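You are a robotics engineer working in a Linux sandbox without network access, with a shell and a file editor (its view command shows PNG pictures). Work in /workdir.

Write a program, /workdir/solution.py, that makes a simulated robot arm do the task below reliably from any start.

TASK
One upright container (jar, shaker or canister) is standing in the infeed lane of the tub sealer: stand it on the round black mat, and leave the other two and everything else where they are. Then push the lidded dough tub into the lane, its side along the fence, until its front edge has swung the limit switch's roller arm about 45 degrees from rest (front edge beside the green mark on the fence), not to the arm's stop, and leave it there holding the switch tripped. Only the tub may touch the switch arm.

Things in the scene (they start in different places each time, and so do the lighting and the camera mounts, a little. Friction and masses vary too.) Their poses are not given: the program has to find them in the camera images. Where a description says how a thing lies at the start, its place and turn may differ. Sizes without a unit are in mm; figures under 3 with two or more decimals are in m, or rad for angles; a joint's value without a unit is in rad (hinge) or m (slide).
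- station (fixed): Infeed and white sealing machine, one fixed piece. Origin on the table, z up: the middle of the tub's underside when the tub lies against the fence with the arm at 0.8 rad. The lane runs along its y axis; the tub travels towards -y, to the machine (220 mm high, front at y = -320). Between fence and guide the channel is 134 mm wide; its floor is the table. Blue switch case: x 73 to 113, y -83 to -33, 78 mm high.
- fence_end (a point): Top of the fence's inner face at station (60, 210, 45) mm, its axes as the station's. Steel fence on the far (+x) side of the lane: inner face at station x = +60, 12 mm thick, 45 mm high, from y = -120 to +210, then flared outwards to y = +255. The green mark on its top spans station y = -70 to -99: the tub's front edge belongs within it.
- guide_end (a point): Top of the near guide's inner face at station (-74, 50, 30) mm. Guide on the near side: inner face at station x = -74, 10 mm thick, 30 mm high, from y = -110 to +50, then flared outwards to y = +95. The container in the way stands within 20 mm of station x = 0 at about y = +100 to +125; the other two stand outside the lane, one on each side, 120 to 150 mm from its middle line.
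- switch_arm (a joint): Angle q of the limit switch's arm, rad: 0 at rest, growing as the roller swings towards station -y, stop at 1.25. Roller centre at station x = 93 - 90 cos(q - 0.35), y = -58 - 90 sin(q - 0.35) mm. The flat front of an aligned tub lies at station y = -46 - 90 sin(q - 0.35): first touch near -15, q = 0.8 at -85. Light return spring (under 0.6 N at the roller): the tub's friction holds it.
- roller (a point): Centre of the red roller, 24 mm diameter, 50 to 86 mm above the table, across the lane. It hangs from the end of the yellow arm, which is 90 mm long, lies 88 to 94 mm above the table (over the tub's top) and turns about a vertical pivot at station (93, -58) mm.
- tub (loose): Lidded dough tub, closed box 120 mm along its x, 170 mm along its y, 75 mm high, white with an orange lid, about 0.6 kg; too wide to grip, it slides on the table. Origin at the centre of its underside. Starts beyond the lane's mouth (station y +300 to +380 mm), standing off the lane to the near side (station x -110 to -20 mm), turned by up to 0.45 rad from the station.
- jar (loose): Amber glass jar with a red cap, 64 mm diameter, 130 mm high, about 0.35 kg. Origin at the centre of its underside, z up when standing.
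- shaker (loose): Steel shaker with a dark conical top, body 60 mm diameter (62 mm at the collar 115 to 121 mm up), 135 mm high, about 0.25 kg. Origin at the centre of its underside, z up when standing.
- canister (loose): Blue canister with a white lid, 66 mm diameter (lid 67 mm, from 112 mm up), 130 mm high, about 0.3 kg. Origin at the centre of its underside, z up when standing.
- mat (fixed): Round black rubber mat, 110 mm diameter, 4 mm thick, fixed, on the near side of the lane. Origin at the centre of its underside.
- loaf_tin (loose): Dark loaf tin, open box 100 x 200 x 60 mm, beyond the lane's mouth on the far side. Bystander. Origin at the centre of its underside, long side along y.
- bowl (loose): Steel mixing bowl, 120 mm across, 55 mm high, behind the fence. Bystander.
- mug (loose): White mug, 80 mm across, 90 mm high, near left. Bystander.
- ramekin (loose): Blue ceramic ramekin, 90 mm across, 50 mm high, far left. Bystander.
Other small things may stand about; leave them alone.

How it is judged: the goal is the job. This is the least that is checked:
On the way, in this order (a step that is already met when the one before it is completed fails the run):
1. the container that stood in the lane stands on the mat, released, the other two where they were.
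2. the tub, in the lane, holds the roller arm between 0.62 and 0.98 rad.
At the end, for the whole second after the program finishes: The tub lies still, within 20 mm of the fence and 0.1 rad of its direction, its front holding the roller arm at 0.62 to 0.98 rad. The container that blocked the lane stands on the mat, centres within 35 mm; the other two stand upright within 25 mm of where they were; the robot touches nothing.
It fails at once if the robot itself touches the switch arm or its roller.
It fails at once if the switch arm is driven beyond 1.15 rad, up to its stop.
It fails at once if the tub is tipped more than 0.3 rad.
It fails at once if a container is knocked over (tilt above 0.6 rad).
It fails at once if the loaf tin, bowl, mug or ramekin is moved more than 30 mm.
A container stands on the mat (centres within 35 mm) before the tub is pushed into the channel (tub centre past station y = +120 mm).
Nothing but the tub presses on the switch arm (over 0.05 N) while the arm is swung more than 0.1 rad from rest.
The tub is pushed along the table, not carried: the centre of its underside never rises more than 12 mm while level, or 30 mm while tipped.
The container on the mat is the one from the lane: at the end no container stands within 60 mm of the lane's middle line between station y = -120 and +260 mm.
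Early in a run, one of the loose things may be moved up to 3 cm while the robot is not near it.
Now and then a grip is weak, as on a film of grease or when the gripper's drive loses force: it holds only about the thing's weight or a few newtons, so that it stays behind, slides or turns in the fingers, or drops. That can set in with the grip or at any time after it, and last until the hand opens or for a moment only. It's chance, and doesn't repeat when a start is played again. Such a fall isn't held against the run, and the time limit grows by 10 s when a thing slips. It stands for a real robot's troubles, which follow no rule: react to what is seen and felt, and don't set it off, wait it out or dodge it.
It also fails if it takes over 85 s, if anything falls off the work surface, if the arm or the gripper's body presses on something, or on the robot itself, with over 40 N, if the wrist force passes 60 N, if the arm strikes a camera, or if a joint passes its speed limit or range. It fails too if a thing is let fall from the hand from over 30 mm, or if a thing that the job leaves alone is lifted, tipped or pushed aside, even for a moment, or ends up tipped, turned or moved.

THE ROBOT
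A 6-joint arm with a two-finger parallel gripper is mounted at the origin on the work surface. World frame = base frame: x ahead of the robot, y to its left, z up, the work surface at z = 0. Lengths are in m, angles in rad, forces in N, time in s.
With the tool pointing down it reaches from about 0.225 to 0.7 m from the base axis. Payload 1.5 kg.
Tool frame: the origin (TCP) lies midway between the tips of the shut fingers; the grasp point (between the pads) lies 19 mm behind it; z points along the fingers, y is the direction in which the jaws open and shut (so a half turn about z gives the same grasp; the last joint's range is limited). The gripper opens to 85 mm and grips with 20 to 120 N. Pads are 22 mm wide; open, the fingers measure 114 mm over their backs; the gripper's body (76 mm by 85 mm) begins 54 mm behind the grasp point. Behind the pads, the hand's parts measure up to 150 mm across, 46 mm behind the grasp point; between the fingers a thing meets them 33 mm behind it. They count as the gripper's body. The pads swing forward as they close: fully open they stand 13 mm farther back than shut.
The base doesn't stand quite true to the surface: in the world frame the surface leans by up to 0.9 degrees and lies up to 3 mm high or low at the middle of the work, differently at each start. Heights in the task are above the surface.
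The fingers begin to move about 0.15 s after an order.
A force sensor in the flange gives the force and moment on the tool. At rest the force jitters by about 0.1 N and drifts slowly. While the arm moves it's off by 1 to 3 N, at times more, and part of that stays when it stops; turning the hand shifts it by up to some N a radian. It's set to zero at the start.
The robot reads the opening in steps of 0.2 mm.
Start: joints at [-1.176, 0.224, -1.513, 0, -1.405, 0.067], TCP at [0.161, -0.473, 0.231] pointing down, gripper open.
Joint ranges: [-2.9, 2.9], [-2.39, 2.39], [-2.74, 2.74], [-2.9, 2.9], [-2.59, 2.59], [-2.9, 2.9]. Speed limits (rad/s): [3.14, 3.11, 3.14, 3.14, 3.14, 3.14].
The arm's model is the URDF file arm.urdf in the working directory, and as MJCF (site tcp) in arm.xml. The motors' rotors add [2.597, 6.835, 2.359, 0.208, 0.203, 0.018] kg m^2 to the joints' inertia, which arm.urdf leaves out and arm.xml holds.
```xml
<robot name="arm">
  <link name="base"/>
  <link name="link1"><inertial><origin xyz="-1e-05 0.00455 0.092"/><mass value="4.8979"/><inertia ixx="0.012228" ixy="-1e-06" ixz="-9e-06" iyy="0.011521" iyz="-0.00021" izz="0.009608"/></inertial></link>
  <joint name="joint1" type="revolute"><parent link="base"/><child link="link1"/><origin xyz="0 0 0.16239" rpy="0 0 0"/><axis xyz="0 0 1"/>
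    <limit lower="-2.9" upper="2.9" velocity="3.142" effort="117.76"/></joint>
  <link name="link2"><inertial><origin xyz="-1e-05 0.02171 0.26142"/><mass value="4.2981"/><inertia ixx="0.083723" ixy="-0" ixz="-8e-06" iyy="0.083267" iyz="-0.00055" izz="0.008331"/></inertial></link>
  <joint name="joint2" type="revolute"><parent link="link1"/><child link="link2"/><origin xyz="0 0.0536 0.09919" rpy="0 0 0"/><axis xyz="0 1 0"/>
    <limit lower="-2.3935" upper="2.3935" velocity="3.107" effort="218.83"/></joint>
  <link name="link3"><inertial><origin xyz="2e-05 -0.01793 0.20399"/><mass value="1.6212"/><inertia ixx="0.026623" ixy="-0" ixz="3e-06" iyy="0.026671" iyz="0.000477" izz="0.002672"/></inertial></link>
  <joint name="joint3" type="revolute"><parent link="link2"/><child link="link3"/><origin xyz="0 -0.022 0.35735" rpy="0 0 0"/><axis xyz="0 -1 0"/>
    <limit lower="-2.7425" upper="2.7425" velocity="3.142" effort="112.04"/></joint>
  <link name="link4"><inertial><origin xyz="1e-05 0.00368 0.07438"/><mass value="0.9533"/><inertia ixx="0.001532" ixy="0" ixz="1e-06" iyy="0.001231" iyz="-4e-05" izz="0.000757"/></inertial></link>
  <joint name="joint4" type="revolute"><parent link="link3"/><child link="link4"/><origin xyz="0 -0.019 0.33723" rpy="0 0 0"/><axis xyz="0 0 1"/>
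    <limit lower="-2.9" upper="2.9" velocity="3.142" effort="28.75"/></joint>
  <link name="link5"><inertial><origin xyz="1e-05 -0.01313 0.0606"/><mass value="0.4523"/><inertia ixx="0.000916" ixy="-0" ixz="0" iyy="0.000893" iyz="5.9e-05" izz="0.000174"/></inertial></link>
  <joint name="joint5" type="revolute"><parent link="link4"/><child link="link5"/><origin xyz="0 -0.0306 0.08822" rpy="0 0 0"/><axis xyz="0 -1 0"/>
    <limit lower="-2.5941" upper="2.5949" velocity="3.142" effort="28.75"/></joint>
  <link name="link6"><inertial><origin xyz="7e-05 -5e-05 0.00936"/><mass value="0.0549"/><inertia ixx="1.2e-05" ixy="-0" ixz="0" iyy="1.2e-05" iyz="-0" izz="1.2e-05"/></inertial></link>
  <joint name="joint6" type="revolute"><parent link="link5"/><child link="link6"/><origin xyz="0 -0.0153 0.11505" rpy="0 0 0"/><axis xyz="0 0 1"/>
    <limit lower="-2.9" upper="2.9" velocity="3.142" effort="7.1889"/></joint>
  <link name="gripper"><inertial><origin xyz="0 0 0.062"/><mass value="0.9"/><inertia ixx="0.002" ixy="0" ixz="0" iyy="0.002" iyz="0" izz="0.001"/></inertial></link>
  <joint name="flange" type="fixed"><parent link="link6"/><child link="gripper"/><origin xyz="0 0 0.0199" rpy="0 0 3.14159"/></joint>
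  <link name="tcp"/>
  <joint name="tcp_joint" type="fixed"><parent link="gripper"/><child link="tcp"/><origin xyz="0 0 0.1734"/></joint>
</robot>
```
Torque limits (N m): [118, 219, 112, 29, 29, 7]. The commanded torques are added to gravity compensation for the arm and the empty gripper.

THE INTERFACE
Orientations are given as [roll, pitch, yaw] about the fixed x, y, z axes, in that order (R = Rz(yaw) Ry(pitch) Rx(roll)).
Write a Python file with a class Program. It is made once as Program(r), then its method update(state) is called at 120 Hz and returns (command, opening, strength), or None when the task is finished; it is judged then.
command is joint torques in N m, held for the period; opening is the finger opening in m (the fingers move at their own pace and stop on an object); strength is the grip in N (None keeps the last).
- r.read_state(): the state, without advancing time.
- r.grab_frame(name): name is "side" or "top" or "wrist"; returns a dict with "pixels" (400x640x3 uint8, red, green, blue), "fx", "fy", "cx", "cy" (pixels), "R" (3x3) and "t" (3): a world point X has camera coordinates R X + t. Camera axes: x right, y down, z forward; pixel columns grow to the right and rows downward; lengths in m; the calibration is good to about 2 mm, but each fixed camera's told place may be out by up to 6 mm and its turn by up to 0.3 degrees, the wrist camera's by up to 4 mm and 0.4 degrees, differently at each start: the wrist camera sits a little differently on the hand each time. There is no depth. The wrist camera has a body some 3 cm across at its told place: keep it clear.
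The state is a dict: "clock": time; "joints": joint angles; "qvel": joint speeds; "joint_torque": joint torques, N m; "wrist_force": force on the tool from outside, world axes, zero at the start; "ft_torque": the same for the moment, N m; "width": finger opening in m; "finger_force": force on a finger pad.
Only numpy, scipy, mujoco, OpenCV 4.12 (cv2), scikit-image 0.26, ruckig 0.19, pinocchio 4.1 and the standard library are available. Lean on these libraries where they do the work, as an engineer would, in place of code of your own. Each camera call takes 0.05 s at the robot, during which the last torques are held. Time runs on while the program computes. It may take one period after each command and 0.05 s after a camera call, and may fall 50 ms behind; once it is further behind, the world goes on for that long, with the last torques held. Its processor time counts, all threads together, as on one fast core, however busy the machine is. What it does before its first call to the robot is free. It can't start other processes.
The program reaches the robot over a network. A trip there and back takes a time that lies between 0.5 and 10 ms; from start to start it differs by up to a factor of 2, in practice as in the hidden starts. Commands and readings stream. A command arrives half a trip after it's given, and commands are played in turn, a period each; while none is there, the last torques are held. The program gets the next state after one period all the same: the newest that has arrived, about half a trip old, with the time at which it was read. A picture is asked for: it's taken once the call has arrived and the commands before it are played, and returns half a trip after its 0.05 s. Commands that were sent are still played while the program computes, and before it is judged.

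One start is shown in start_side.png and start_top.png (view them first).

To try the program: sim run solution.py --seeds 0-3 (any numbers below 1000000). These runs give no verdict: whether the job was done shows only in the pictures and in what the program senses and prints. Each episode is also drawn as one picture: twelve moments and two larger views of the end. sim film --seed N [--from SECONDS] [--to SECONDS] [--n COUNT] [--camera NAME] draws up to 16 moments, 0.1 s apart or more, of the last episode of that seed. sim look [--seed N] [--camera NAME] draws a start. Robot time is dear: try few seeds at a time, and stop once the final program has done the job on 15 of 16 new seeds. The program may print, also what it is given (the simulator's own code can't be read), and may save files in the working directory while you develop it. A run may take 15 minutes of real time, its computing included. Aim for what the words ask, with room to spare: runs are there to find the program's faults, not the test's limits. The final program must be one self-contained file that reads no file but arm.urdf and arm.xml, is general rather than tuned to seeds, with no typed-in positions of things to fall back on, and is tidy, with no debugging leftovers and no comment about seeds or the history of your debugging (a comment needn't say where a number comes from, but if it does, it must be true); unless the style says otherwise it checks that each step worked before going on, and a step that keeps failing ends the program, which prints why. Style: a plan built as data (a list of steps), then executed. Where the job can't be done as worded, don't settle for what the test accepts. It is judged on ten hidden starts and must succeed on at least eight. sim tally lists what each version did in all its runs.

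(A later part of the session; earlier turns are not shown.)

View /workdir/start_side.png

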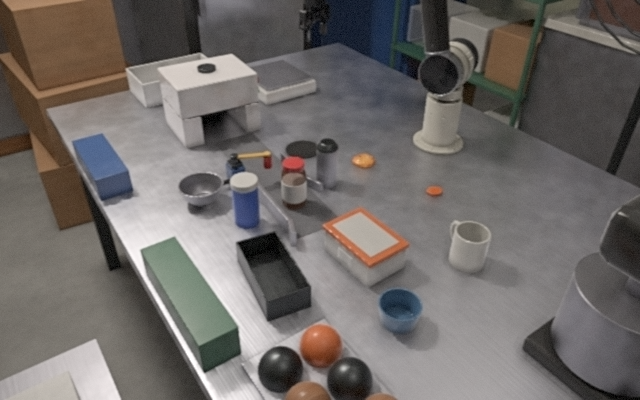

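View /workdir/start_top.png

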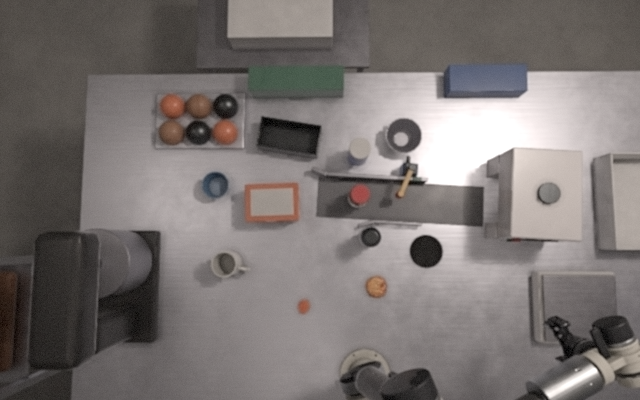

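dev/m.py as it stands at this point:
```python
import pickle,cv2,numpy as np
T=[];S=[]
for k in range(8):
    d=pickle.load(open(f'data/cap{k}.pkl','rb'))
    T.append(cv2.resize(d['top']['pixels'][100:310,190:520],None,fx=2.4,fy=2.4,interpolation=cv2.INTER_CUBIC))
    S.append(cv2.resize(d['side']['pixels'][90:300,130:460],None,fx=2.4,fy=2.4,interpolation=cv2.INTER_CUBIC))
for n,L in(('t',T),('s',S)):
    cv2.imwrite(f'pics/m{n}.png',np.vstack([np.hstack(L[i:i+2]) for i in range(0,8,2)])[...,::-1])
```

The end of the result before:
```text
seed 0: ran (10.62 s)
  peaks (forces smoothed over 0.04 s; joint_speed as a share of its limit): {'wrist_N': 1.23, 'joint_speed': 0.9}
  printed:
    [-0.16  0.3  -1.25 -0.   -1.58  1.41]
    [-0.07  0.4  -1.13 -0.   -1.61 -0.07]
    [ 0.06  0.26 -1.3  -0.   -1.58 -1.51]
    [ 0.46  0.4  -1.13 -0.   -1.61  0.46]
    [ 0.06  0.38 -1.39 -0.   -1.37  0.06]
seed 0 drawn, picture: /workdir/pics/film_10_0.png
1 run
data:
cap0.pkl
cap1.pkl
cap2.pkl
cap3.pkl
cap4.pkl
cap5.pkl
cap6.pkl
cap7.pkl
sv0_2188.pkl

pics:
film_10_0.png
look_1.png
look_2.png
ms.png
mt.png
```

```bash
cd /workdir; cat > dev/v.py <<'E'
import pickle,cv2,numpy as np,sys
F,L=pickle.load(open(sys.argv[1],'rb'))
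I=[f['pixels'] for f in F[2:]]
while len(I)%2: I.append(0*I[0])
cv2.imwrite('pics/v.png',np.vstack([np.hstack(I[i:i+2]) for i in range(0,len(I),2)])[...,::-1])
np.set_printoptions(precision=2,suppress=True,linewidth=200)
for r in L[::24]: print('%.2f'%r[0],'v',r[7:13],'e',(r[1:7]-1.5*r[7:13]/120-r[19:25])*1e3,'tau',r[31:37],'F',r[37:40])
d=np.diff(L[:,0]);print([(round(L[i,0],2),round(d[i],3)) for i in np.where(d>.012)[0]])
E
python dev/v.py data/sv0*
```

View /workdir/pics/v.png

```text
0.00 v [ 0.  0.  0. -0. -0.  0.] e [-0. -0. -0.  0.  0. -0.] tau [-0.07  0.13  0.2   0.    0.02  0.  ] F [0. 0. 0.]
0.31 v [ 0.13  0.01  0.03 -0.   -0.02  0.17] e [ 2.3   0.64  2.1   0.02 -1.44 10.74] tau [10.71  6.39  8.6   0.28 -0.32  0.3 ] F [-1.13 -0.15  0.24]
0.51 v [ 0.39  0.03  0.1  -0.   -0.07  0.52] e [ 1.04  1.69  2.11  0.02 -8.66 27.86] tau [12.85 13.39  8.41  0.4  -1.99  0.65] F [-1.43  0.11 -0.35]
0.71 v [ 0.67  0.05  0.17 -0.   -0.12  0.89] e [ 0.63  0.39  0.54  0.03 -3.03 14.12] tau [13.45 13.35  8.65  0.42 -1.82  0.74] F [-2.09 -1.06  0.33]
0.91 v [ 0.88  0.07  0.23 -0.   -0.16  1.16] e [ 0.53  0.12  0.22 -0.02 -0.64  7.98] tau [12.93 13.81  8.71  0.42 -1.89  0.81] F [-0.03 -1.51 -1.33]
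1.11 v [ 0.95  0.08  0.25 -0.   -0.17  1.26] e [ 0.28  0.05  0.1  -0.05 -0.19  4.39] tau [10.63 13.33  7.72  0.35 -1.91  0.82] F [ 1.34 -0.06 -0.27]
1.31 v [ 0.87  0.07  0.23 -0.   -0.15  1.15] e [-0.01  0.02  0.   -0.09 -0.    0.13] tau [ 7.76 12.59  7.36  0.21 -1.87  0.77] F [-0.35  0.22 -0.75]
1.51 v [ 0.66  0.05  0.17 -0.   -0.12  0.88] e [-0.27 -0.06 -0.05 -0.13  0.18 -4.38] tau [ 4.73 12.56  6.65  0.09 -1.8   0.68] F [ 2.99  0.25 -0.64]
1.71 v [ 0.38  0.03  0.1  -0.   -0.07  0.51] e [-0.48 -0.05 -0.16 -0.14  0.27 -7.89] tau [ 2.9  12.7   6.19  0.02 -1.71  0.55] F [ 2.78  0.25 -0.05]
1.91 v [ 0.12  0.01  0.03 -0.   -0.02  0.16] e [-0.6  -0.08 -0.15 -0.14  0.35 -9.05] tau [ 2.59 11.72  6.46 -0.03 -1.66  0.45] F [ 2.38 -0.64 -0.01]
2.11 v [0. 0. 0. 0. 0. 0.] e [-0.43 -0.04 -0.13 -0.11  0.29 -7.48] tau [ 5.76 12.72  6.93  0.07 -1.65  0.39] F [ 1.69 -0.78 -0.34]
2.31 v [0. 0. 0. 0. 0. 0.] e [-0.42 -0.03 -0.1  -0.14  0.3  -7.47] tau [ 4.9  12.18  6.77  0.01 -1.6   0.31] F [ 1.8  -0.66 -0.5 ]
2.56 v [ 0.    0.    0.   -0.   -0.   -0.05] e [-0.39 -0.01 -0.08 -0.12  0.28 -8.05] tau [ 4.7  14.88  7.31  0.01 -1.58  0.15] F [ 1.87 -0.68 -0.27]
2.76 v [ 0.06  0.05  0.07 -0.   -0.02 -0.84] e [  0.45   0.03   0.11  -0.12  -1.04 -51.96] tau [ 7.52 15.71  8.32  0.07 -1.92 -0.8 ] F [ 2.2   0.01 -0.86]
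2.96 v [ 0.12  0.11  0.14 -0.   -0.03 -1.75] e [  0.17   0.15   0.18  -0.12   0.17 -38.76] tau [ 7.34 16.14  8.42  0.05 -1.66 -1.06] F [-0.55 -0.08  0.41]
3.16 v [ 0.14  0.13  0.17 -0.   -0.04 -2.12] e [  0.08   0.13   0.15  -0.11   0.08 -18.61] tau [ 6.47 14.76  7.79  0.01 -1.7  -1.11] F [-3.54 -0.25 -0.75]
3.36 v [ 0.12  0.11  0.14 -0.   -0.03 -1.72] e [ 0.01  0.   -0.02 -0.12  0.06 -0.41] tau [ 5.69 12.54  6.82 -0.06 -1.69 -0.92] F [-5.65 -2.48 -0.56]
3.56 v [ 0.05  0.05  0.06 -0.   -0.01 -0.8 ] e [-0.11 -0.09 -0.13 -0.13  0.11 15.93] tau [ 4.89 11.08  6.31 -0.09 -1.7  -0.6 ] F [-6.36 -3.84 -0.45]
3.76 v [ 0.    0.    0.   -0.   -0.   -0.04] e [-0.12 -0.14 -0.16 -0.13  0.11 22.01] tau [ 5.57 11.94  6.84 -0.09 -1.67 -0.4 ] F [-7.19 -3.37 -0.19]
3.96 v [0. 0. 0. 0. 0. 0.] e [-0.11 -0.15 -0.15 -0.12  0.12 21.4 ] tau [ 5.69 11.91  7.08 -0.09 -1.65 -0.18] F [-7.1  -3.59 -0.11]
4.21 v [ 0. -0. -0.  0.  0. -0.] e [-0.11 -0.13 -0.16 -0.11  0.13 21.41] tau [ 5.38 11.71  6.36 -0.12 -1.65  0.07] F [-7.33 -3.53 -0.25]
4.41 v [ 0.05 -0.05 -0.07  0.    0.01 -0.58] e [  0.01  -3.45  -4.62  -0.11   1.09 -16.17] tau [  7.42 -21.92  -9.16  -0.09  -1.64  -0.64] F [-7.3  -3.2  -0.52]
4.61 v [ 0.14 -0.14 -0.18  0.    0.04 -1.53] e [  0.09  -2.13  -3.91  -0.11   6.24 -38.72] tau [  7.98 -17.18  -8.69  -0.07  -0.1   -0.99] F [-7.16 -4.49  0.05]
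4.81 v [ 0.18 -0.19 -0.24  0.    0.05 -2.06] e [  0.12  -0.57  -1.    -0.12  13.36 -23.32] tau [  7.   -15.78  -8.16  -0.11   1.95  -1.1 ] F [-8.09 -8.61 -0.28]
5.01 v [ 0.17 -0.17 -0.22  0.    0.05 -1.85] e [ 0.11 -0.13 -0.22 -0.13  3.8  -5.33] tau [  5.75 -13.43  -7.09  -0.17   1.69  -0.98] F [ -5.62 -10.8    0.11]
5.21 v [ 0.09 -0.09 -0.12  0.    0.03 -1.03] e [-0.03  0.11  0.13 -0.13  0.37 12.09] tau [  4.86 -11.08  -6.2   -0.24   1.68  -0.68] F [ -4.97 -12.67  -0.63]
5.41 v [ 0.01 -0.01 -0.02  0.    0.   -0.16] e [-0.08  0.23  0.24 -0.13 -0.15 21.61] tau [  5.11 -10.22  -6.54  -0.23   1.67  -0.42] F [ -4.6  -11.83  -0.39]
5.61 v [0. 0. 0. 0. 0. 0.] e [-0.13  0.21  0.24 -0.12 -0.15 20.99] tau [  5.87 -11.73  -6.83  -0.22   1.67  -0.24] F [ -4.17 -12.41   0.11]
5.81 v [0. 0. 0. 0. 0. 0.] e [-0.13  0.19  0.24 -0.13 -0.16 20.97] tau [  5.61 -11.17  -6.4   -0.25   1.63   0.  ] F [ -4.17 -12.16  -0.2 ]
6.06 v [ 0.1   0.03  0.04 -0.   -0.01  0.5 ] e [ 0.26  1.77  2.23 -0.08 -0.6  37.26] tau [10.01 11.28  2.45 -0.11  1.68  0.68] F [ -4.02 -12.74  -0.11]
6.26 v [ 0.36  0.12  0.15 -0.   -0.03  1.78] e [ 0.48  2.77  4.96 -0.08 -4.55 38.01] tau [12.28 17.53  8.94 -0.07  0.62  1.09] F [ -6.86 -13.49   0.38]
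6.46 v [ 0.55  0.18  0.23 -0.   -0.05  2.71] e [  0.46   0.79   1.36  -0.12 -12.99  29.73] tau [10.52 17.11  8.23 -0.14 -2.16  1.33] F [ -7.06 -10.78  -0.89]
6.66 v [ 0.54  0.18  0.23 -0.   -0.05  2.69] e [ 0.18  0.17  0.32 -0.13 -5.66 12.71] tau [ 6.98 13.78  7.23 -0.28 -1.73  1.25] F [-5.5  -6.81 -0.07]
6.86 v [ 0.35  0.12  0.15 -0.   -0.03  1.73] e [ -0.17  -0.09  -0.04  -0.15  -0.76 -10.79] tau [ 3.25 11.1   6.49 -0.42 -1.72  0.88] F [-6.92 -4.34  1.25]
7.06 v [ 0.09  0.03  0.04 -0.   -0.01  0.45] e [ -0.46  -0.19  -0.2   -0.14   0.1  -27.92] tau [ 2.44 10.11  6.39 -0.47 -1.68  0.48] F [-7.37 -2.74  0.4 ]
7.26 v [0. 0. 0. 0. 0. 0.] e [ -0.44  -0.21  -0.26  -0.11   0.17 -28.59] tau [ 5.63 12.3   7.06 -0.39 -1.66  0.26] F [-6.96 -3.13  0.03]
7.46 v [0. 0. 0. 0. 0. 0.] e [ -0.45  -0.22  -0.24  -0.11   0.18 -28.59] tau [ 4.65 11.01  6.55 -0.42 -1.65 -0.07] F [-6.96 -3.04  0.2 ]
7.72 v [-0.06 -0.   -0.04  0.    0.04 -0.06] e [ -2.16  -0.3   -1.39  -0.15   1.25 -30.35] tau [-10.6   10.33  -2.11  -0.9   -1.12  -0.48] F [-6.79 -2.41  0.  ]
7.92 v [-0.36 -0.02 -0.23  0.    0.22 -0.36] e [ -2.54  -2.12  -5.35  -0.15  17.68 -19.05] tau [-13.29  -6.11 -11.17  -1.01   2.4   -0.58] F [-7.96 -0.29  1.46]
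8.12 v [-0.59 -0.03 -0.39  0.    0.36 -0.59] e [-0.98 -2.42 -1.9  -0.12  6.94 -8.11] tau [-11.   -13.21  -9.9   -0.98   1.98  -0.63] F [-7.67 -2.11  0.8 ]
8.32 v [-0.59 -0.03 -0.38  0.    0.36 -0.59] e [-0.35 -0.46 -0.41 -0.09  1.36 -2.69] tau [ -6.33 -13.41  -7.27  -0.85   1.85  -0.61] F [-6.98 -3.92  0.15]
8.52 v [-0.34 -0.02 -0.23  0.    0.21 -0.34] e [ 0.14 -0.05  0.07 -0.08 -0.29  2.94] tau [ -2.11 -13.62  -5.23  -0.75   1.67  -0.52] F [-7.77 -3.18 -0.35]
8.72 v [-0.05 -0.   -0.04  0.    0.03 -0.05] e [ 0.52  0.05  0.35 -0.11 -0.94  6.8 ] tau [ -2.39 -12.6   -5.35  -0.76   1.58  -0.43] F [-6.9 -3.8  0.3]
8.92 v [0. 0. 0. 0. 0. 0.] e [ 0.51  0.07  0.32 -0.13 -0.95  6.8 ] tau [ -5.39 -12.54  -6.86  -0.88   1.56  -0.37] F [-7.03 -3.01 -0.04]
9.12 v [0. 0. 0. 0. 0. 0.] e [ 0.51  0.08  0.33 -0.12 -0.95  6.81] tau [ -4.07 -11.65  -6.33  -0.85   1.44  -0.29] F [-6.94 -3.09 -0.17]
[(np.float64(0.0), np.float64(0.117)), (np.float64(2.41), np.float64(0.058)), (np.float64(4.11), np.float64(0.058)), (np.float64(5.81), np.float64(0.058)), (np.float64(7.51), np.float64(0.067)), (np.float64(9.12), np.float64(0.058))]
```

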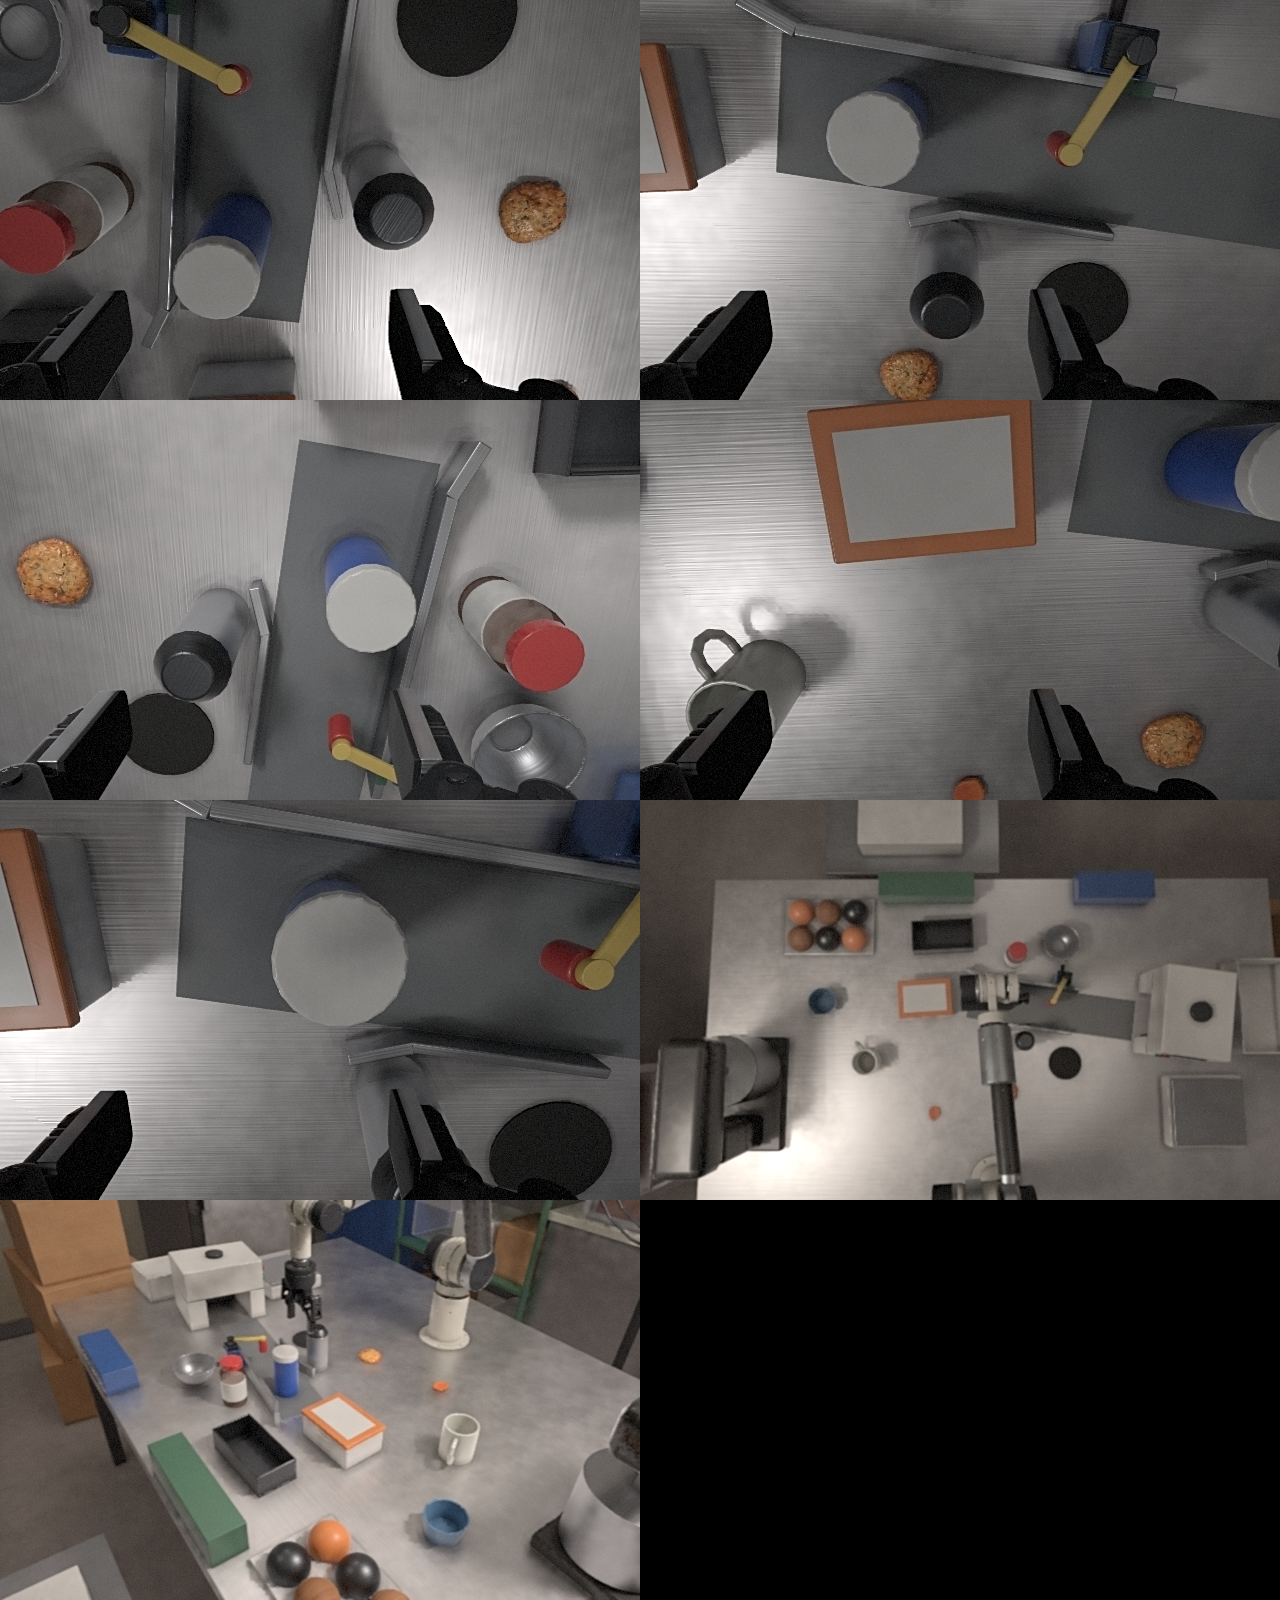

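```bash
cd /workdir; cat > dev/fr.py <<'E'
import pickle,cv2,numpy as np,sys,mujoco,glob
F,L=pickle.load(open(glob.glob('data/sv0*')[0],'rb'))
m=mujoco.MjModel.from_xml_path('arm.xml');d=mujoco.MjData(m)
from scipy.signal import savgol_filter as sg
v=sg(L[:,25:31],15,2,axis=0);a=sg(L[:,25:31],15,2,deriv=1,delta=1/120,axis=0);tau=sg(np.roll(L[:,31:37],1,0),15,2,axis=0)
res=[]
for q,vv,aa,t in zip(L[:,19:25],v,a,tau):
    d.qpos[:]=q;d.qvel[:]=vv;mujoco.mj_forward(m,d);M=np.zeros((6,6));mujoco.mj_fullM(m,d,M);b=d.qfrc_bias.copy();d.qvel[:]=0;mujoco.mj_forward(m,d)
    res.append(t-M@aa-b+d.qfrc_bias)
res=np.array(res)
for j in range(6):
    k=abs(v[:,j])>.02
    if k.sum()>10:
        A=np.c_[np.sign(v[k,j]),v[k,j],np.ones(k.sum())];x=np.linalg.lstsq(A,res[k,j])[0];print(j,x,(A@x-res[k,j]).std())
print('noise',L[-30:,19:31].std(0),L[-30:,37:40].std(0))
c=lambda i,x,y:cv2.resize(F[i]['pixels'][y:y+200,x:x+260],None,fx=3,fy=3,interpolation=cv2.INTER_CUBIC)
im=np.vstack([np.hstack([c(3,350,0),c(3,80,0)]),np.hstack([c(2,280,100),c(4,380,130)])])
cv2.imwrite('pics/v.png',(255*(im[...,::-1]/255)**.7).astype('u1'))
E
python dev/fr.py
```

View /workdir/pics/v.png

```text
0 [ 5.9088579   5.00250113 -0.03084158] 0.08224124219597682
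1 [12.69249725 14.57343542 -0.03944575] 0.18791521259260718
2 [ 7.17383512  3.61272186 -0.01845739] 0.10240776266613014
4 [1.67549999 0.82875616 0.00448704] 0.02417901733194178
5 [ 4.29560155e-01  3.16882594e-01 -7.94889604e-05] 0.0053606542615742495
noise [7.79979476e-06 9.60920833e-06 9.85842001e-06 9.14703036e-06
 9.33967489e-06 8.82504568e-06 9.12107018e-04 7.85906233e-04
 7.92169386e-04 5.85218899e-04 8.86642652e-04 6.58100047e-04] [0.11024878 0.10175522 0.09290895]
```

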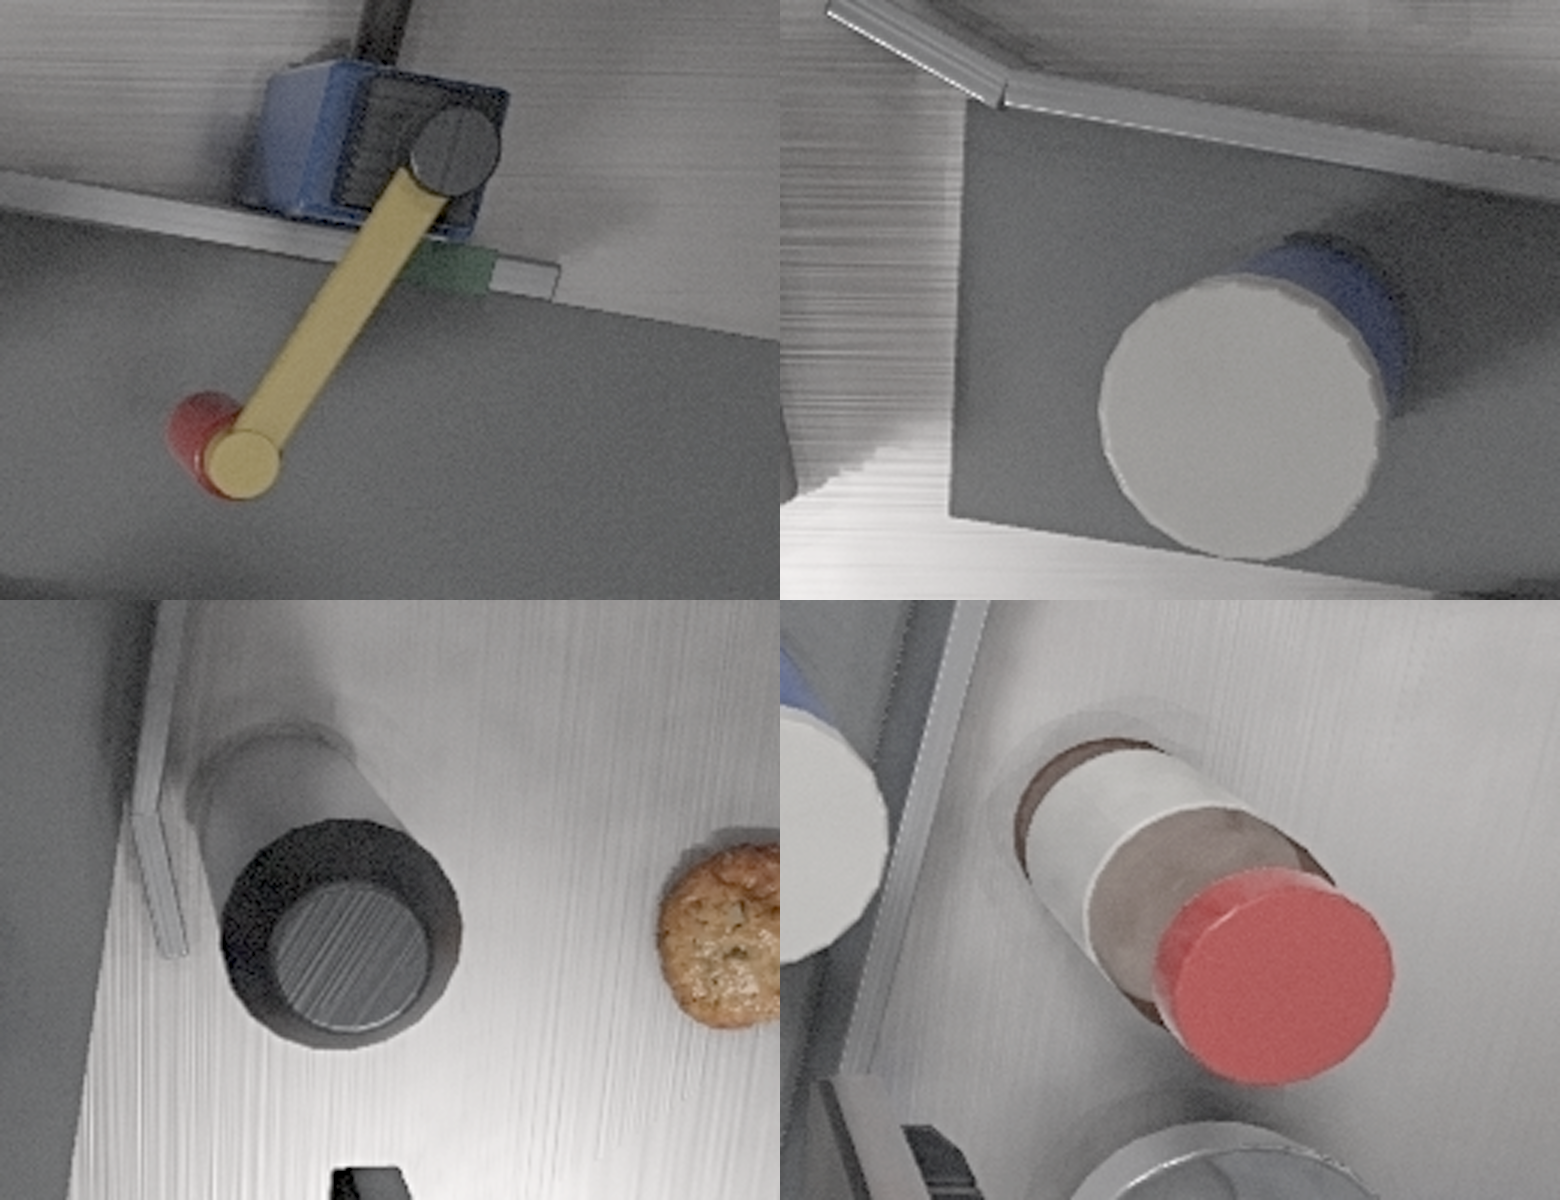

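```bash
cd /workdir; cat > dev/p1_vision.py <<'E'
"""Clear the sealer's infeed lane, then push the dough tub in until it trips the limit switch.

Things are located by fitting their outlines to the pictures. All planning is done in the
station's frame, whose xy plane is the table. The job itself is the list PLAN at the end.
Units are m, rad, N and s.
"""
from dataclasses import dataclass
from typing import Callable

import cv2
import mujoco
import numpy as np
from scipy.optimize import least_squares
from scipy.spatial.transform import Rotation

cv2.setNumThreads(1)

# ---------------------------------------------------------------- dimensions

FENCE_X, FENCE_END, FLARE_END, FLARE_SLOPE = 0.060, 0.210, 0.255, 0.56
GUIDE_X, GUIDE_BACK, GUIDE_HEIGHT = -0.074, -0.084, 0.030
PIVOT, ARM_LENGTH, ARM_REST, ROLLER_RADIUS = np.array([0.093, -0.058]), 0.090, 0.35, 0.012
TUB_HALF, TUB_HEIGHT = np.array([0.060, 0.085]), 0.075
MAT_RADIUS, MAT_HEIGHT = 0.055, 0.004
CONTAINER_RADIUS = 0.0335
CONTAINER_HEIGHT = {"jar": 0.130, "shaker": 0.135, "canister": 0.130}


class StepFailed(Exception):
    """A step did not do what it should; the text says why."""


def turn(angle):
    c, s = np.cos(angle), np.sin(angle)
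    return np.array([[c, -s], [s, c]])


def wrap(angle, period=2 * np.pi):
    return (angle + period / 2) % period - period / 2


def arm_pose(q):
    """Planar pose of the switch arm at joint angle q; its x axis points at the roller."""
    return np.r_[PIVOT, np.pi + q - ARM_REST]


# ---------------------------------------------------------------- appearance
# Each colour measure is higher on the thing than around it and ignores exposure.

def _total(c):
    return c.sum(-1) + 30


def yellow(c):
    r, g, b = c[..., 0], c[..., 1], c[..., 2]
    return 4 * ((g - b) / _total(c) - np.maximum((r - g) / _total(c) - 0.09, 0)
                - 3 * np.maximum(g - r, 0) / _total(c))


def orange(c):
    return 3 * (c[..., 0] - c[..., 2]) / _total(c)


def red(c):
    return 3 * (c[..., 0] - c[..., 1] - np.abs(c[..., 1] - c[..., 2])) / _total(c)


def white(c):
    return np.log(c.min(-1) + 10)


def dark(c):
    return -np.log(c.max(-1) + 10)


@dataclass
class Outline:
    """Points round a flat-topped patch of one colour, in its thing's own frame."""
    points: np.ndarray
    normals: np.ndarray
    top: float
    bottom: float
    colour: Callable


def sides(segments, top, bottom, colour, spacing=0.006):
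    """Straight edges, each given as (start, end) with the patch on its left."""
    points, normals = [], []
    for a, b in np.array(segments, float):
        length = np.linalg.norm(b - a)
        count = int(length / spacing) + 1
        points.append(np.linspace(a, b, count))
        normals.append(np.tile(turn(-np.pi / 2) @ (b - a) / length, (count, 1)))
    return Outline(np.vstack(points), np.vstack(normals), top, bottom, colour)


def circle(radius, top, bottom, colour, centre=(0, 0), span=np.pi, count=40):
    angle = np.linspace(-span, span, count, endpoint=False) + span / count
    normals = np.c_[np.cos(angle), np.sin(angle)]
    return Outline(centre + radius * normals, normals, top, bottom, colour)


def rectangle(half, top, bottom, colour, hole=False):
    x, y = half
    u, v = x - 0.006, y - 0.006
    outline = sides([((x, -v), (x, v)), ((u, y), (-u, y)), ((-x, v), (-x, -v)), ((-u, -y), (u, -y))],
                    top, bottom, colour)
    outline.normals *= -1 if hole else 1
    return outline


# Sizes that the task does not state (the lane's dark floor, the arm's width, the jar's cap,
# the tub's label) were measured in wrist pictures.
MODELS = {
    "lane": [sides([((0.045, 0.230), (-0.070, 0.230)), ((-0.074, 0.226), (-0.074, 0.105)),
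                    ((-0.074, -0.130), (-0.074, -0.290)), ((0.060, -0.290), (0.060, -0.140))],
                   0, 0, dark)],
    "arm": [sides([((0.018, -0.007), (0.078, -0.007)), ((0.078, 0.007), (0.018, 0.007))],
                  0.094, 0.088, yellow, 0.003),
            circle(0.009, 0.095, 0.087, yellow, (ARM_LENGTH, 0), 1.6, 14)],
    "mat": [circle(MAT_RADIUS, MAT_HEIGHT, 0, dark)],
    "tub": [rectangle(TUB_HALF, TUB_HEIGHT, 0.065, orange),
            rectangle((0.046, 0.070), TUB_HEIGHT, TUB_HEIGHT, orange, hole=True)],
    "jar": [circle(0.028, 0.130, 0.114, red)],
    "shaker": [circle(0.031, 0.121, 0.115, dark)],
    "canister": [circle(0.0333, 0.130, 0.112, white)],
}


# ---------------------------------------------------------------- vision

class View:
    """One picture with its camera's told calibration."""

    def __init__(self, camera, frame):
        self.camera = camera
        self.pixels = cv2.GaussianBlur(frame["pixels"].astype(np.float32), (0, 0), 0.8)
        self.focal = np.array([frame["fx"], frame["fy"]])
        self.centre = np.array([frame["cx"], frame["cy"]])
        self.R, self.t = np.array(frame["R"]), np.array(frame["t"])

    def sample(self, uv):
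        """Colours at a 2-D array of pixel positions."""
        return cv2.remap(self.pixels, uv.astype(np.float32), None, cv2.INTER_LINEAR,
                         borderMode=cv2.BORDER_REPLICATE)

    def shows(self, uv):
        """Which pixel positions are in the picture and not behind the fingers."""
        u, v = uv[..., 0], uv[..., 1]
        height, width = self.pixels.shape[:2]
        inside = (u > 4) & (u < width - 5) & (v > 4) & (v < height - 5)
        if self.camera == "wrist":
            inside &= (v < 280) | ((u > 145) & (u < 375))
        return inside


class Scene:
    """What is known: the station's pose in the world, corrections to the cameras' told poses
    (each a shift and a rotation vector), and planar poses of things in the station's frame."""

    EDGE_NOISE = {"wrist": 0.6, "top": 0.8}    # pixels
    MIN_CONTRAST = 0.06

    def __init__(self):
        self.pose = {"station": np.zeros(6), "wrist": np.zeros(6), "top": np.zeros(6),
                     "lane": np.zeros(3), "arm": arm_pose(0)}

    def station(self):
        pose = self.pose["station"]
        return Rotation.from_euler("xyz", pose[3:]).as_matrix(), pose[:3]

    def to_camera(self, view):
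        """Rotation and translation from the station's frame to the camera's."""
        R, t = self.station()
        fix = self.pose[view.camera]
        R_fix = cv2.Rodrigues(fix[3:])[0]
        return R_fix @ view.R @ R, R_fix @ (view.R @ t + view.t) + fix[:3]

    def project(self, view, xy, z):
        R, t = self.to_camera(view)
        p = xy @ R[:, :2].T + np.multiply.outer(z, R[:, 2]) + t
        return p[..., :2] / np.maximum(p[..., 2:], 1e-3) * view.focal + view.centre

    def unproject(self, view, uv, z):
        R, t = self.to_camera(view)
        eye = -R.T @ t
        ray = np.c_[(uv - view.centre) / view.focal, np.ones(len(uv))] @ R
        return eye[:2] + ray[:, :2] * (z - eye[2]) / ray[:, 2:]

    def silhouette(self, view, outline, poses):
        """Pixel positions, pixel normals and heights of an outline at each of several poses."""
        R, t = self.to_camera(view)
        c, s = np.cos(poses[:, 2]), np.sin(poses[:, 2])
        spin = np.array([[c, s], [-s, c]]).transpose(2, 0, 1)
        xy, normals = outline.points @ spin + poses[:, None, :2], outline.normals @ spin
        facing = (((-R.T @ t)[:2] - xy) * normals).sum(-1) > 0
        z = np.where(facing, outline.bottom, outline.top)
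        uv = self.project(view, xy, z)
        along = self.project(view, xy + 1e-3 * normals @ turn(np.pi / 2).T, z) - uv
        across = along @ turn(np.pi / 2).T
        return uv, across / np.linalg.norm(across, axis=-1, keepdims=True), z

    def score(self, view, name, poses, gap=2.5):
        """How well a thing's outlines match the picture at each pose: 1 is a perfect match."""
        scores = []
        for outline in MODELS[name]:
            uv, across, _ = self.silhouette(view, outline, poses)
            step = outline.colour(view.sample(uv - gap * across)) - outline.colour(view.sample(uv + gap * across))
            scores.append(np.tanh(step / 0.2) * view.shows(uv))
        return np.hstack(scores).mean(1)

    def edges(self, view, name, outline, reach):
        """The strongest edge within reach (pixels) of each of an outline's points."""
        uv, across, z = (a[0] for a in self.silhouette(view, outline, self.pose[name][None]))
        offsets = np.arange(-reach - 2, reach + 2.1, 0.5)
        profile = outline.colour(view.sample(uv[:, None] + offsets[:, None] * across[:, None]))
        drop = profile[:, :-6] - profile[:, 6:]
        best = drop[:, 1:-1].argmax(1) + 1
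        before, peak, after = (drop[np.arange(len(uv)), best + k] for k in (-1, 0, 1))
        shift = offsets[best + 3] + 0.25 * (after - before) / np.maximum(2 * peak - before - after, 1e-6)
        found = uv + shift[:, None] * across
        good = (peak > self.MIN_CONTRAST) & (peak >= np.maximum(before, after)) & view.shows(found)
        return outline.points[good], z[good], found[good], across[good]

    def misfit(self, view, name, points, z, found, across):
        pose = self.pose[name]
        uv = self.project(view, points @ turn(pose[2]).T + pose[:2], z)
        return ((uv - found) * across).sum(1) / self.EDGE_NOISE[view.camera]

    def fit(self, views, names, spread, reaches):
        """Adjust poses so that the named things' outlines lie on edges in the views.

        spread maps each adjustable pose to how far its numbers may be out (0: not at all).
        Returns, for each thing, how many of its points ended on an edge.
        """
        keys = list(spread)
        start = np.concatenate([self.pose[k] for k in keys])
        sigma = np.concatenate([spread[k] for k in keys])
        cuts = np.cumsum([len(spread[k]) for k in keys])[:-1]
        free = np.diag(sigma)[:, sigma > 0]
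        x = np.zeros(free.shape[1])

        def residuals(x, matches, tolerance):
            self.pose.update(zip(keys, np.split(start + free @ x, cuts)))
            e = np.concatenate([self.misfit(*m) for m in matches]) / tolerance
            return np.r_[np.sign(e) * tolerance * np.sqrt(np.log1p(e * e)), x]    # Cauchy loss

        for reach in reaches:
            matches = [(view, name, *self.edges(view, name, outline, reach if view.camera == "wrist" else reach / 2))
                       for view in views for name in names for outline in MODELS[name]]
            args = matches, max(1.0, reach / 4)
            x = least_squares(residuals, x, args=args, method="lm", ftol=1e-3, x_scale=1.0).x
            residuals(x, *args)
        return {name: sum(int((np.abs(self.misfit(*m)) < 2.5).sum()) for m in matches if m[1] == name)
                for name in names}

    def search(self, views, name, xs, ys, yaws=(0,), gap=2.5):
        """Put a thing at the best-matching pose of a grid; returns its score."""
        poses = np.stack(np.meshgrid(xs, ys, yaws), -1).reshape(-1, 3)
        scores = np.mean([self.score(view, name, poses, gap) for view in views], 0)
        self.pose[name] = poses[scores.argmax()]
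        return scores.max()

    def blobs(self, view, mask, z, min_pixels):
        """Bounding rectangles (centre, length, width, direction) of a mask's blobs at height z."""
        for contour in cv2.findContours(mask.astype(np.uint8), cv2.RETR_EXTERNAL, cv2.CHAIN_APPROX_NONE)[0]:
            if len(contour) >= min_pixels:
                xy = self.unproject(view, contour[:, 0], z).astype(np.float32)
                centre, (a, b), degrees = cv2.minAreaRect(xy * 1e3)
                yield (np.array(centre) / 1e3, max(a, b) / 1e3, min(a, b) / 1e3,
                       np.radians(degrees) + (0 if a > b else np.pi / 2))

    def find_station(self, top):
        """Place the station from the yellow arm and the lane's dark floor in the top picture."""
        self.pose["station"] = np.zeros(6)
        candidates = []
        for level in (0.2, 0.3, 0.4):
            for centre, length, width, direction in self.blobs(top, yellow(top.pixels) > level, 0.094, 30):
                if 0.06 < length < 0.12 and width < 0.03:
                    if centre @ turn(direction)[:, 0] > 0:
                        direction += np.pi    # the roller is at the end nearer the robot
                    yaws = direction - arm_pose(0)[2] + np.arange(-0.15, 0.15, 0.01)
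                    middle = PIVOT + turn(arm_pose(0)[2])[:, 0] * 0.055
                    poses = np.array([np.r_[centre - turn(yaw) @ (middle + (dx, dy)), wrap(yaw)] for yaw in yaws
                                      for dx in (-0.004, 0, 0.004) for dy in (-0.004, 0, 0.004)])
                    scores = self.score(top, "lane", poses, 1.5)
                    candidates.append((scores.max(), *poses[scores.argmax()]))
        if not candidates:
            raise StepFailed("the switch arm is not to be seen in the top picture")
        _, x, y, yaw = max(candidates)
        self.pose["station"] = np.array([x, y, 0, 0, 0, yaw])
        return self.fit([top], ["lane", "arm"], {"station": (0.01, 0.01, 0, 0, 0, 0.05)}, (6, 3))

    def find_tub(self, top):
        """Place the tub from its orange lid in the top picture."""
        lids = [np.r_[centre, wrap(direction - np.pi / 2, np.pi)]
                for level in (0.3, 0.45)
                for centre, length, width, direction in self.blobs(top, orange(top.pixels) > level, TUB_HEIGHT, 80)
                if abs(length - 2 * TUB_HALF[1]) < 0.025 and abs(width - 2 * TUB_HALF[0]) < 0.025]
        if not lids:
            raise StepFailed("the tub is not to be seen in the top picture")
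        self.pose["tub"] = lids[self.score(top, "tub", np.array(lids), 1.5).argmax()]

    def find_mat(self, top):
        """Place the mat: the darkest disc of its size on the near side of the lane."""
        xy = np.stack(np.meshgrid(np.arange(-0.40, -0.07, 0.004), np.arange(-0.35, 0.30, 0.004)), -1)
        shade = dark(top.sample(self.project(top, xy, MAT_HEIGHT)))
        radius = np.hypot(*np.mgrid[-17:18, -17:18]) * 0.004
        disc, ring = radius < MAT_RADIUS - 0.003, np.abs(radius - MAT_RADIUS - 0.008) < 0.005
        match = cv2.filter2D(shade, -1, disc / disc.sum() - ring / ring.sum())
        self.pose["mat"] = np.r_[xy.reshape(-1, 2)[match.argmax()], 0]
        return self.fit([top], ["mat"], {"mat": (0.02, 0.02, 0)}, (6, 3))["mat"]

    def calibrate(self, views):
        """Refine the station, the table's lean and both cameras together, from the fixed things."""
        return self.fit(views, ["lane", "arm", "mat"],
                        {"station": (0.02, 0.02, 0.004, 0.01, 0.01, 0.03), "mat": (0.02, 0.02, 0),
                         "wrist": (0.002,) * 3 + (0.004,) * 3, "top": (0.004,) * 3 + (0.004,) * 3},
                        (18, 8, 4))
E
cat > dev/vt.py <<'E'
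import sys,pickle,glob,time
exec(open('/workdir/dev/p1_vision.py').read())
np.set_printoptions(precision=4,suppress=True,linewidth=200)
def draw(sc,v,names,gam=.7):
    im=(255*(v.pixels/255)**gam).astype('u1').copy()
    for n in names:
        for o in MODELS[n]:
            for p in sc.silhouette(v,o,sc.pose[n][None])[0][0]:
                if abs(p).max()<2000: cv2.circle(im,tuple((p*16).astype(int)),12,(0,255,0),-1,cv2.LINE_AA,4)
    return im
def sheet(I,n=2,fn='pics/v.png'):
    I=list(I)
    while len(I)%n: I.append(0*I[0])
    cv2.imwrite(fn,np.vstack([np.hstack(I[i:i+n]) for i in range(0,len(I),n)])[...,::-1])
E
cat > dev/t1.py <<'E'
exec(open('dev/vt.py').read())
I=[]
for k in range(8):
    v=View('top',pickle.load(open(f'data/cap{k}.pkl','rb'))['top']);sc=Scene();t=time.time()
    a=sc.find_station(v);b=sc.find_mat(v);sc.find_tub(v)
    s=[sc.search([v],n,np.arange(-.2,.2,.004),np.arange(0,.2,.004),gap=1.5) for n in CONTAINER_HEIGHT]
    print(a,b,sc.pose['station'][[0,1,5]],sc.pose['mat'],sc.pose['tub'],[(sc.pose[n][:2]) for n in CONTAINER_HEIGHT],np.array(s),round(time.time()-t,2))
    I.append(cv2.resize(draw(sc,v,MODELS)[100:310,190:520],None,fx=2.2,fy=2.2))
sheet(I)
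E
python dev/t1.py
```

View /workdir/pics/v.png

```text
{'lane': 91, 'arm': 31} 40 [ 0.583  -0.1157  0.1331] [-0.1642 -0.0861  0.    ] [-0.0815  0.3252 -0.0769] [array([0.004, 0.092]), array([0.132, 0.096]), array([-0.136,  0.068])] [0.9089 0.9822 0.5633] 0.19
{'lane': 93, 'arm': 28} 40 [ 0.5754 -0.1541  0.0231] [-0.15   -0.1406  0.    ] [-0.1043  0.3274 -0.3058] [array([0.012, 0.096]), array([0.132, 0.108]), array([-0.136,  0.064])] [0.9047 0.9943 0.8916] 0.18
{'lane': 93, 'arm': 29} 39 [ 0.5693 -0.0961 -0.1238] [-0.1638 -0.096   0.    ] [-0.0569  0.3502 -0.3992] [array([-0.136,  0.064]), array([0.144, 0.108]), array([-0.008,  0.112])] [0.9414 0.9955 0.9927] 0.18
{'lane': 93, 'arm': 31} 35 [ 0.5668 -0.145  -0.1514] [-0.1765 -0.109   0.    ] [-0.038   0.3662  0.2164] [array([0.14, 0.1 ]), array([-0.128,  0.044]), array([0.  , 0.12])] [0.9382 0.997  0.9889] 0.18
{'lane': 93, 'arm': 33} 40 [ 0.5641 -0.1684 -0.1342] [-0.161  -0.1545  0.    ] [-0.0575  0.3256 -0.2967] [array([-0.136,  0.072]), array([0.012, 0.108]), array([0.144, 0.124])] [0.9323 0.9164 0.5842] 0.19
{'lane': 93, 'arm': 30} 33 [ 0.5705 -0.1077 -0.0703] [-0.1727 -0.0965  0.    ] [-0.1048  0.3222 -0.4087] [array([-0.012,  0.116]), array([-0.136,  0.072]), array([0.132, 0.1  ])] [0.9459 0.9964 0.8153] 0.18
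{'lane': 93, 'arm': 27} 40 [ 0.548  -0.1669 -0.082 ] [-0.1748 -0.1134  0.    ] [-0.0862  0.3618  0.2879] [array([0.012, 0.104]), array([0.144, 0.112]), array([-0.14 ,  0.056])] [0.8933 0.9952 0.8699] 0.18
{'lane': 93, 'arm': 32} 40 [ 0.5716 -0.0869 -0.0366] [-0.1775 -0.1521  0.    ] [-0.022   0.3455 -0.149 ] [array([-0.144,  0.076]), array([0.132, 0.084]), array([0.004, 0.096])] [0.8926 0.972  0.9695] 0.18
```

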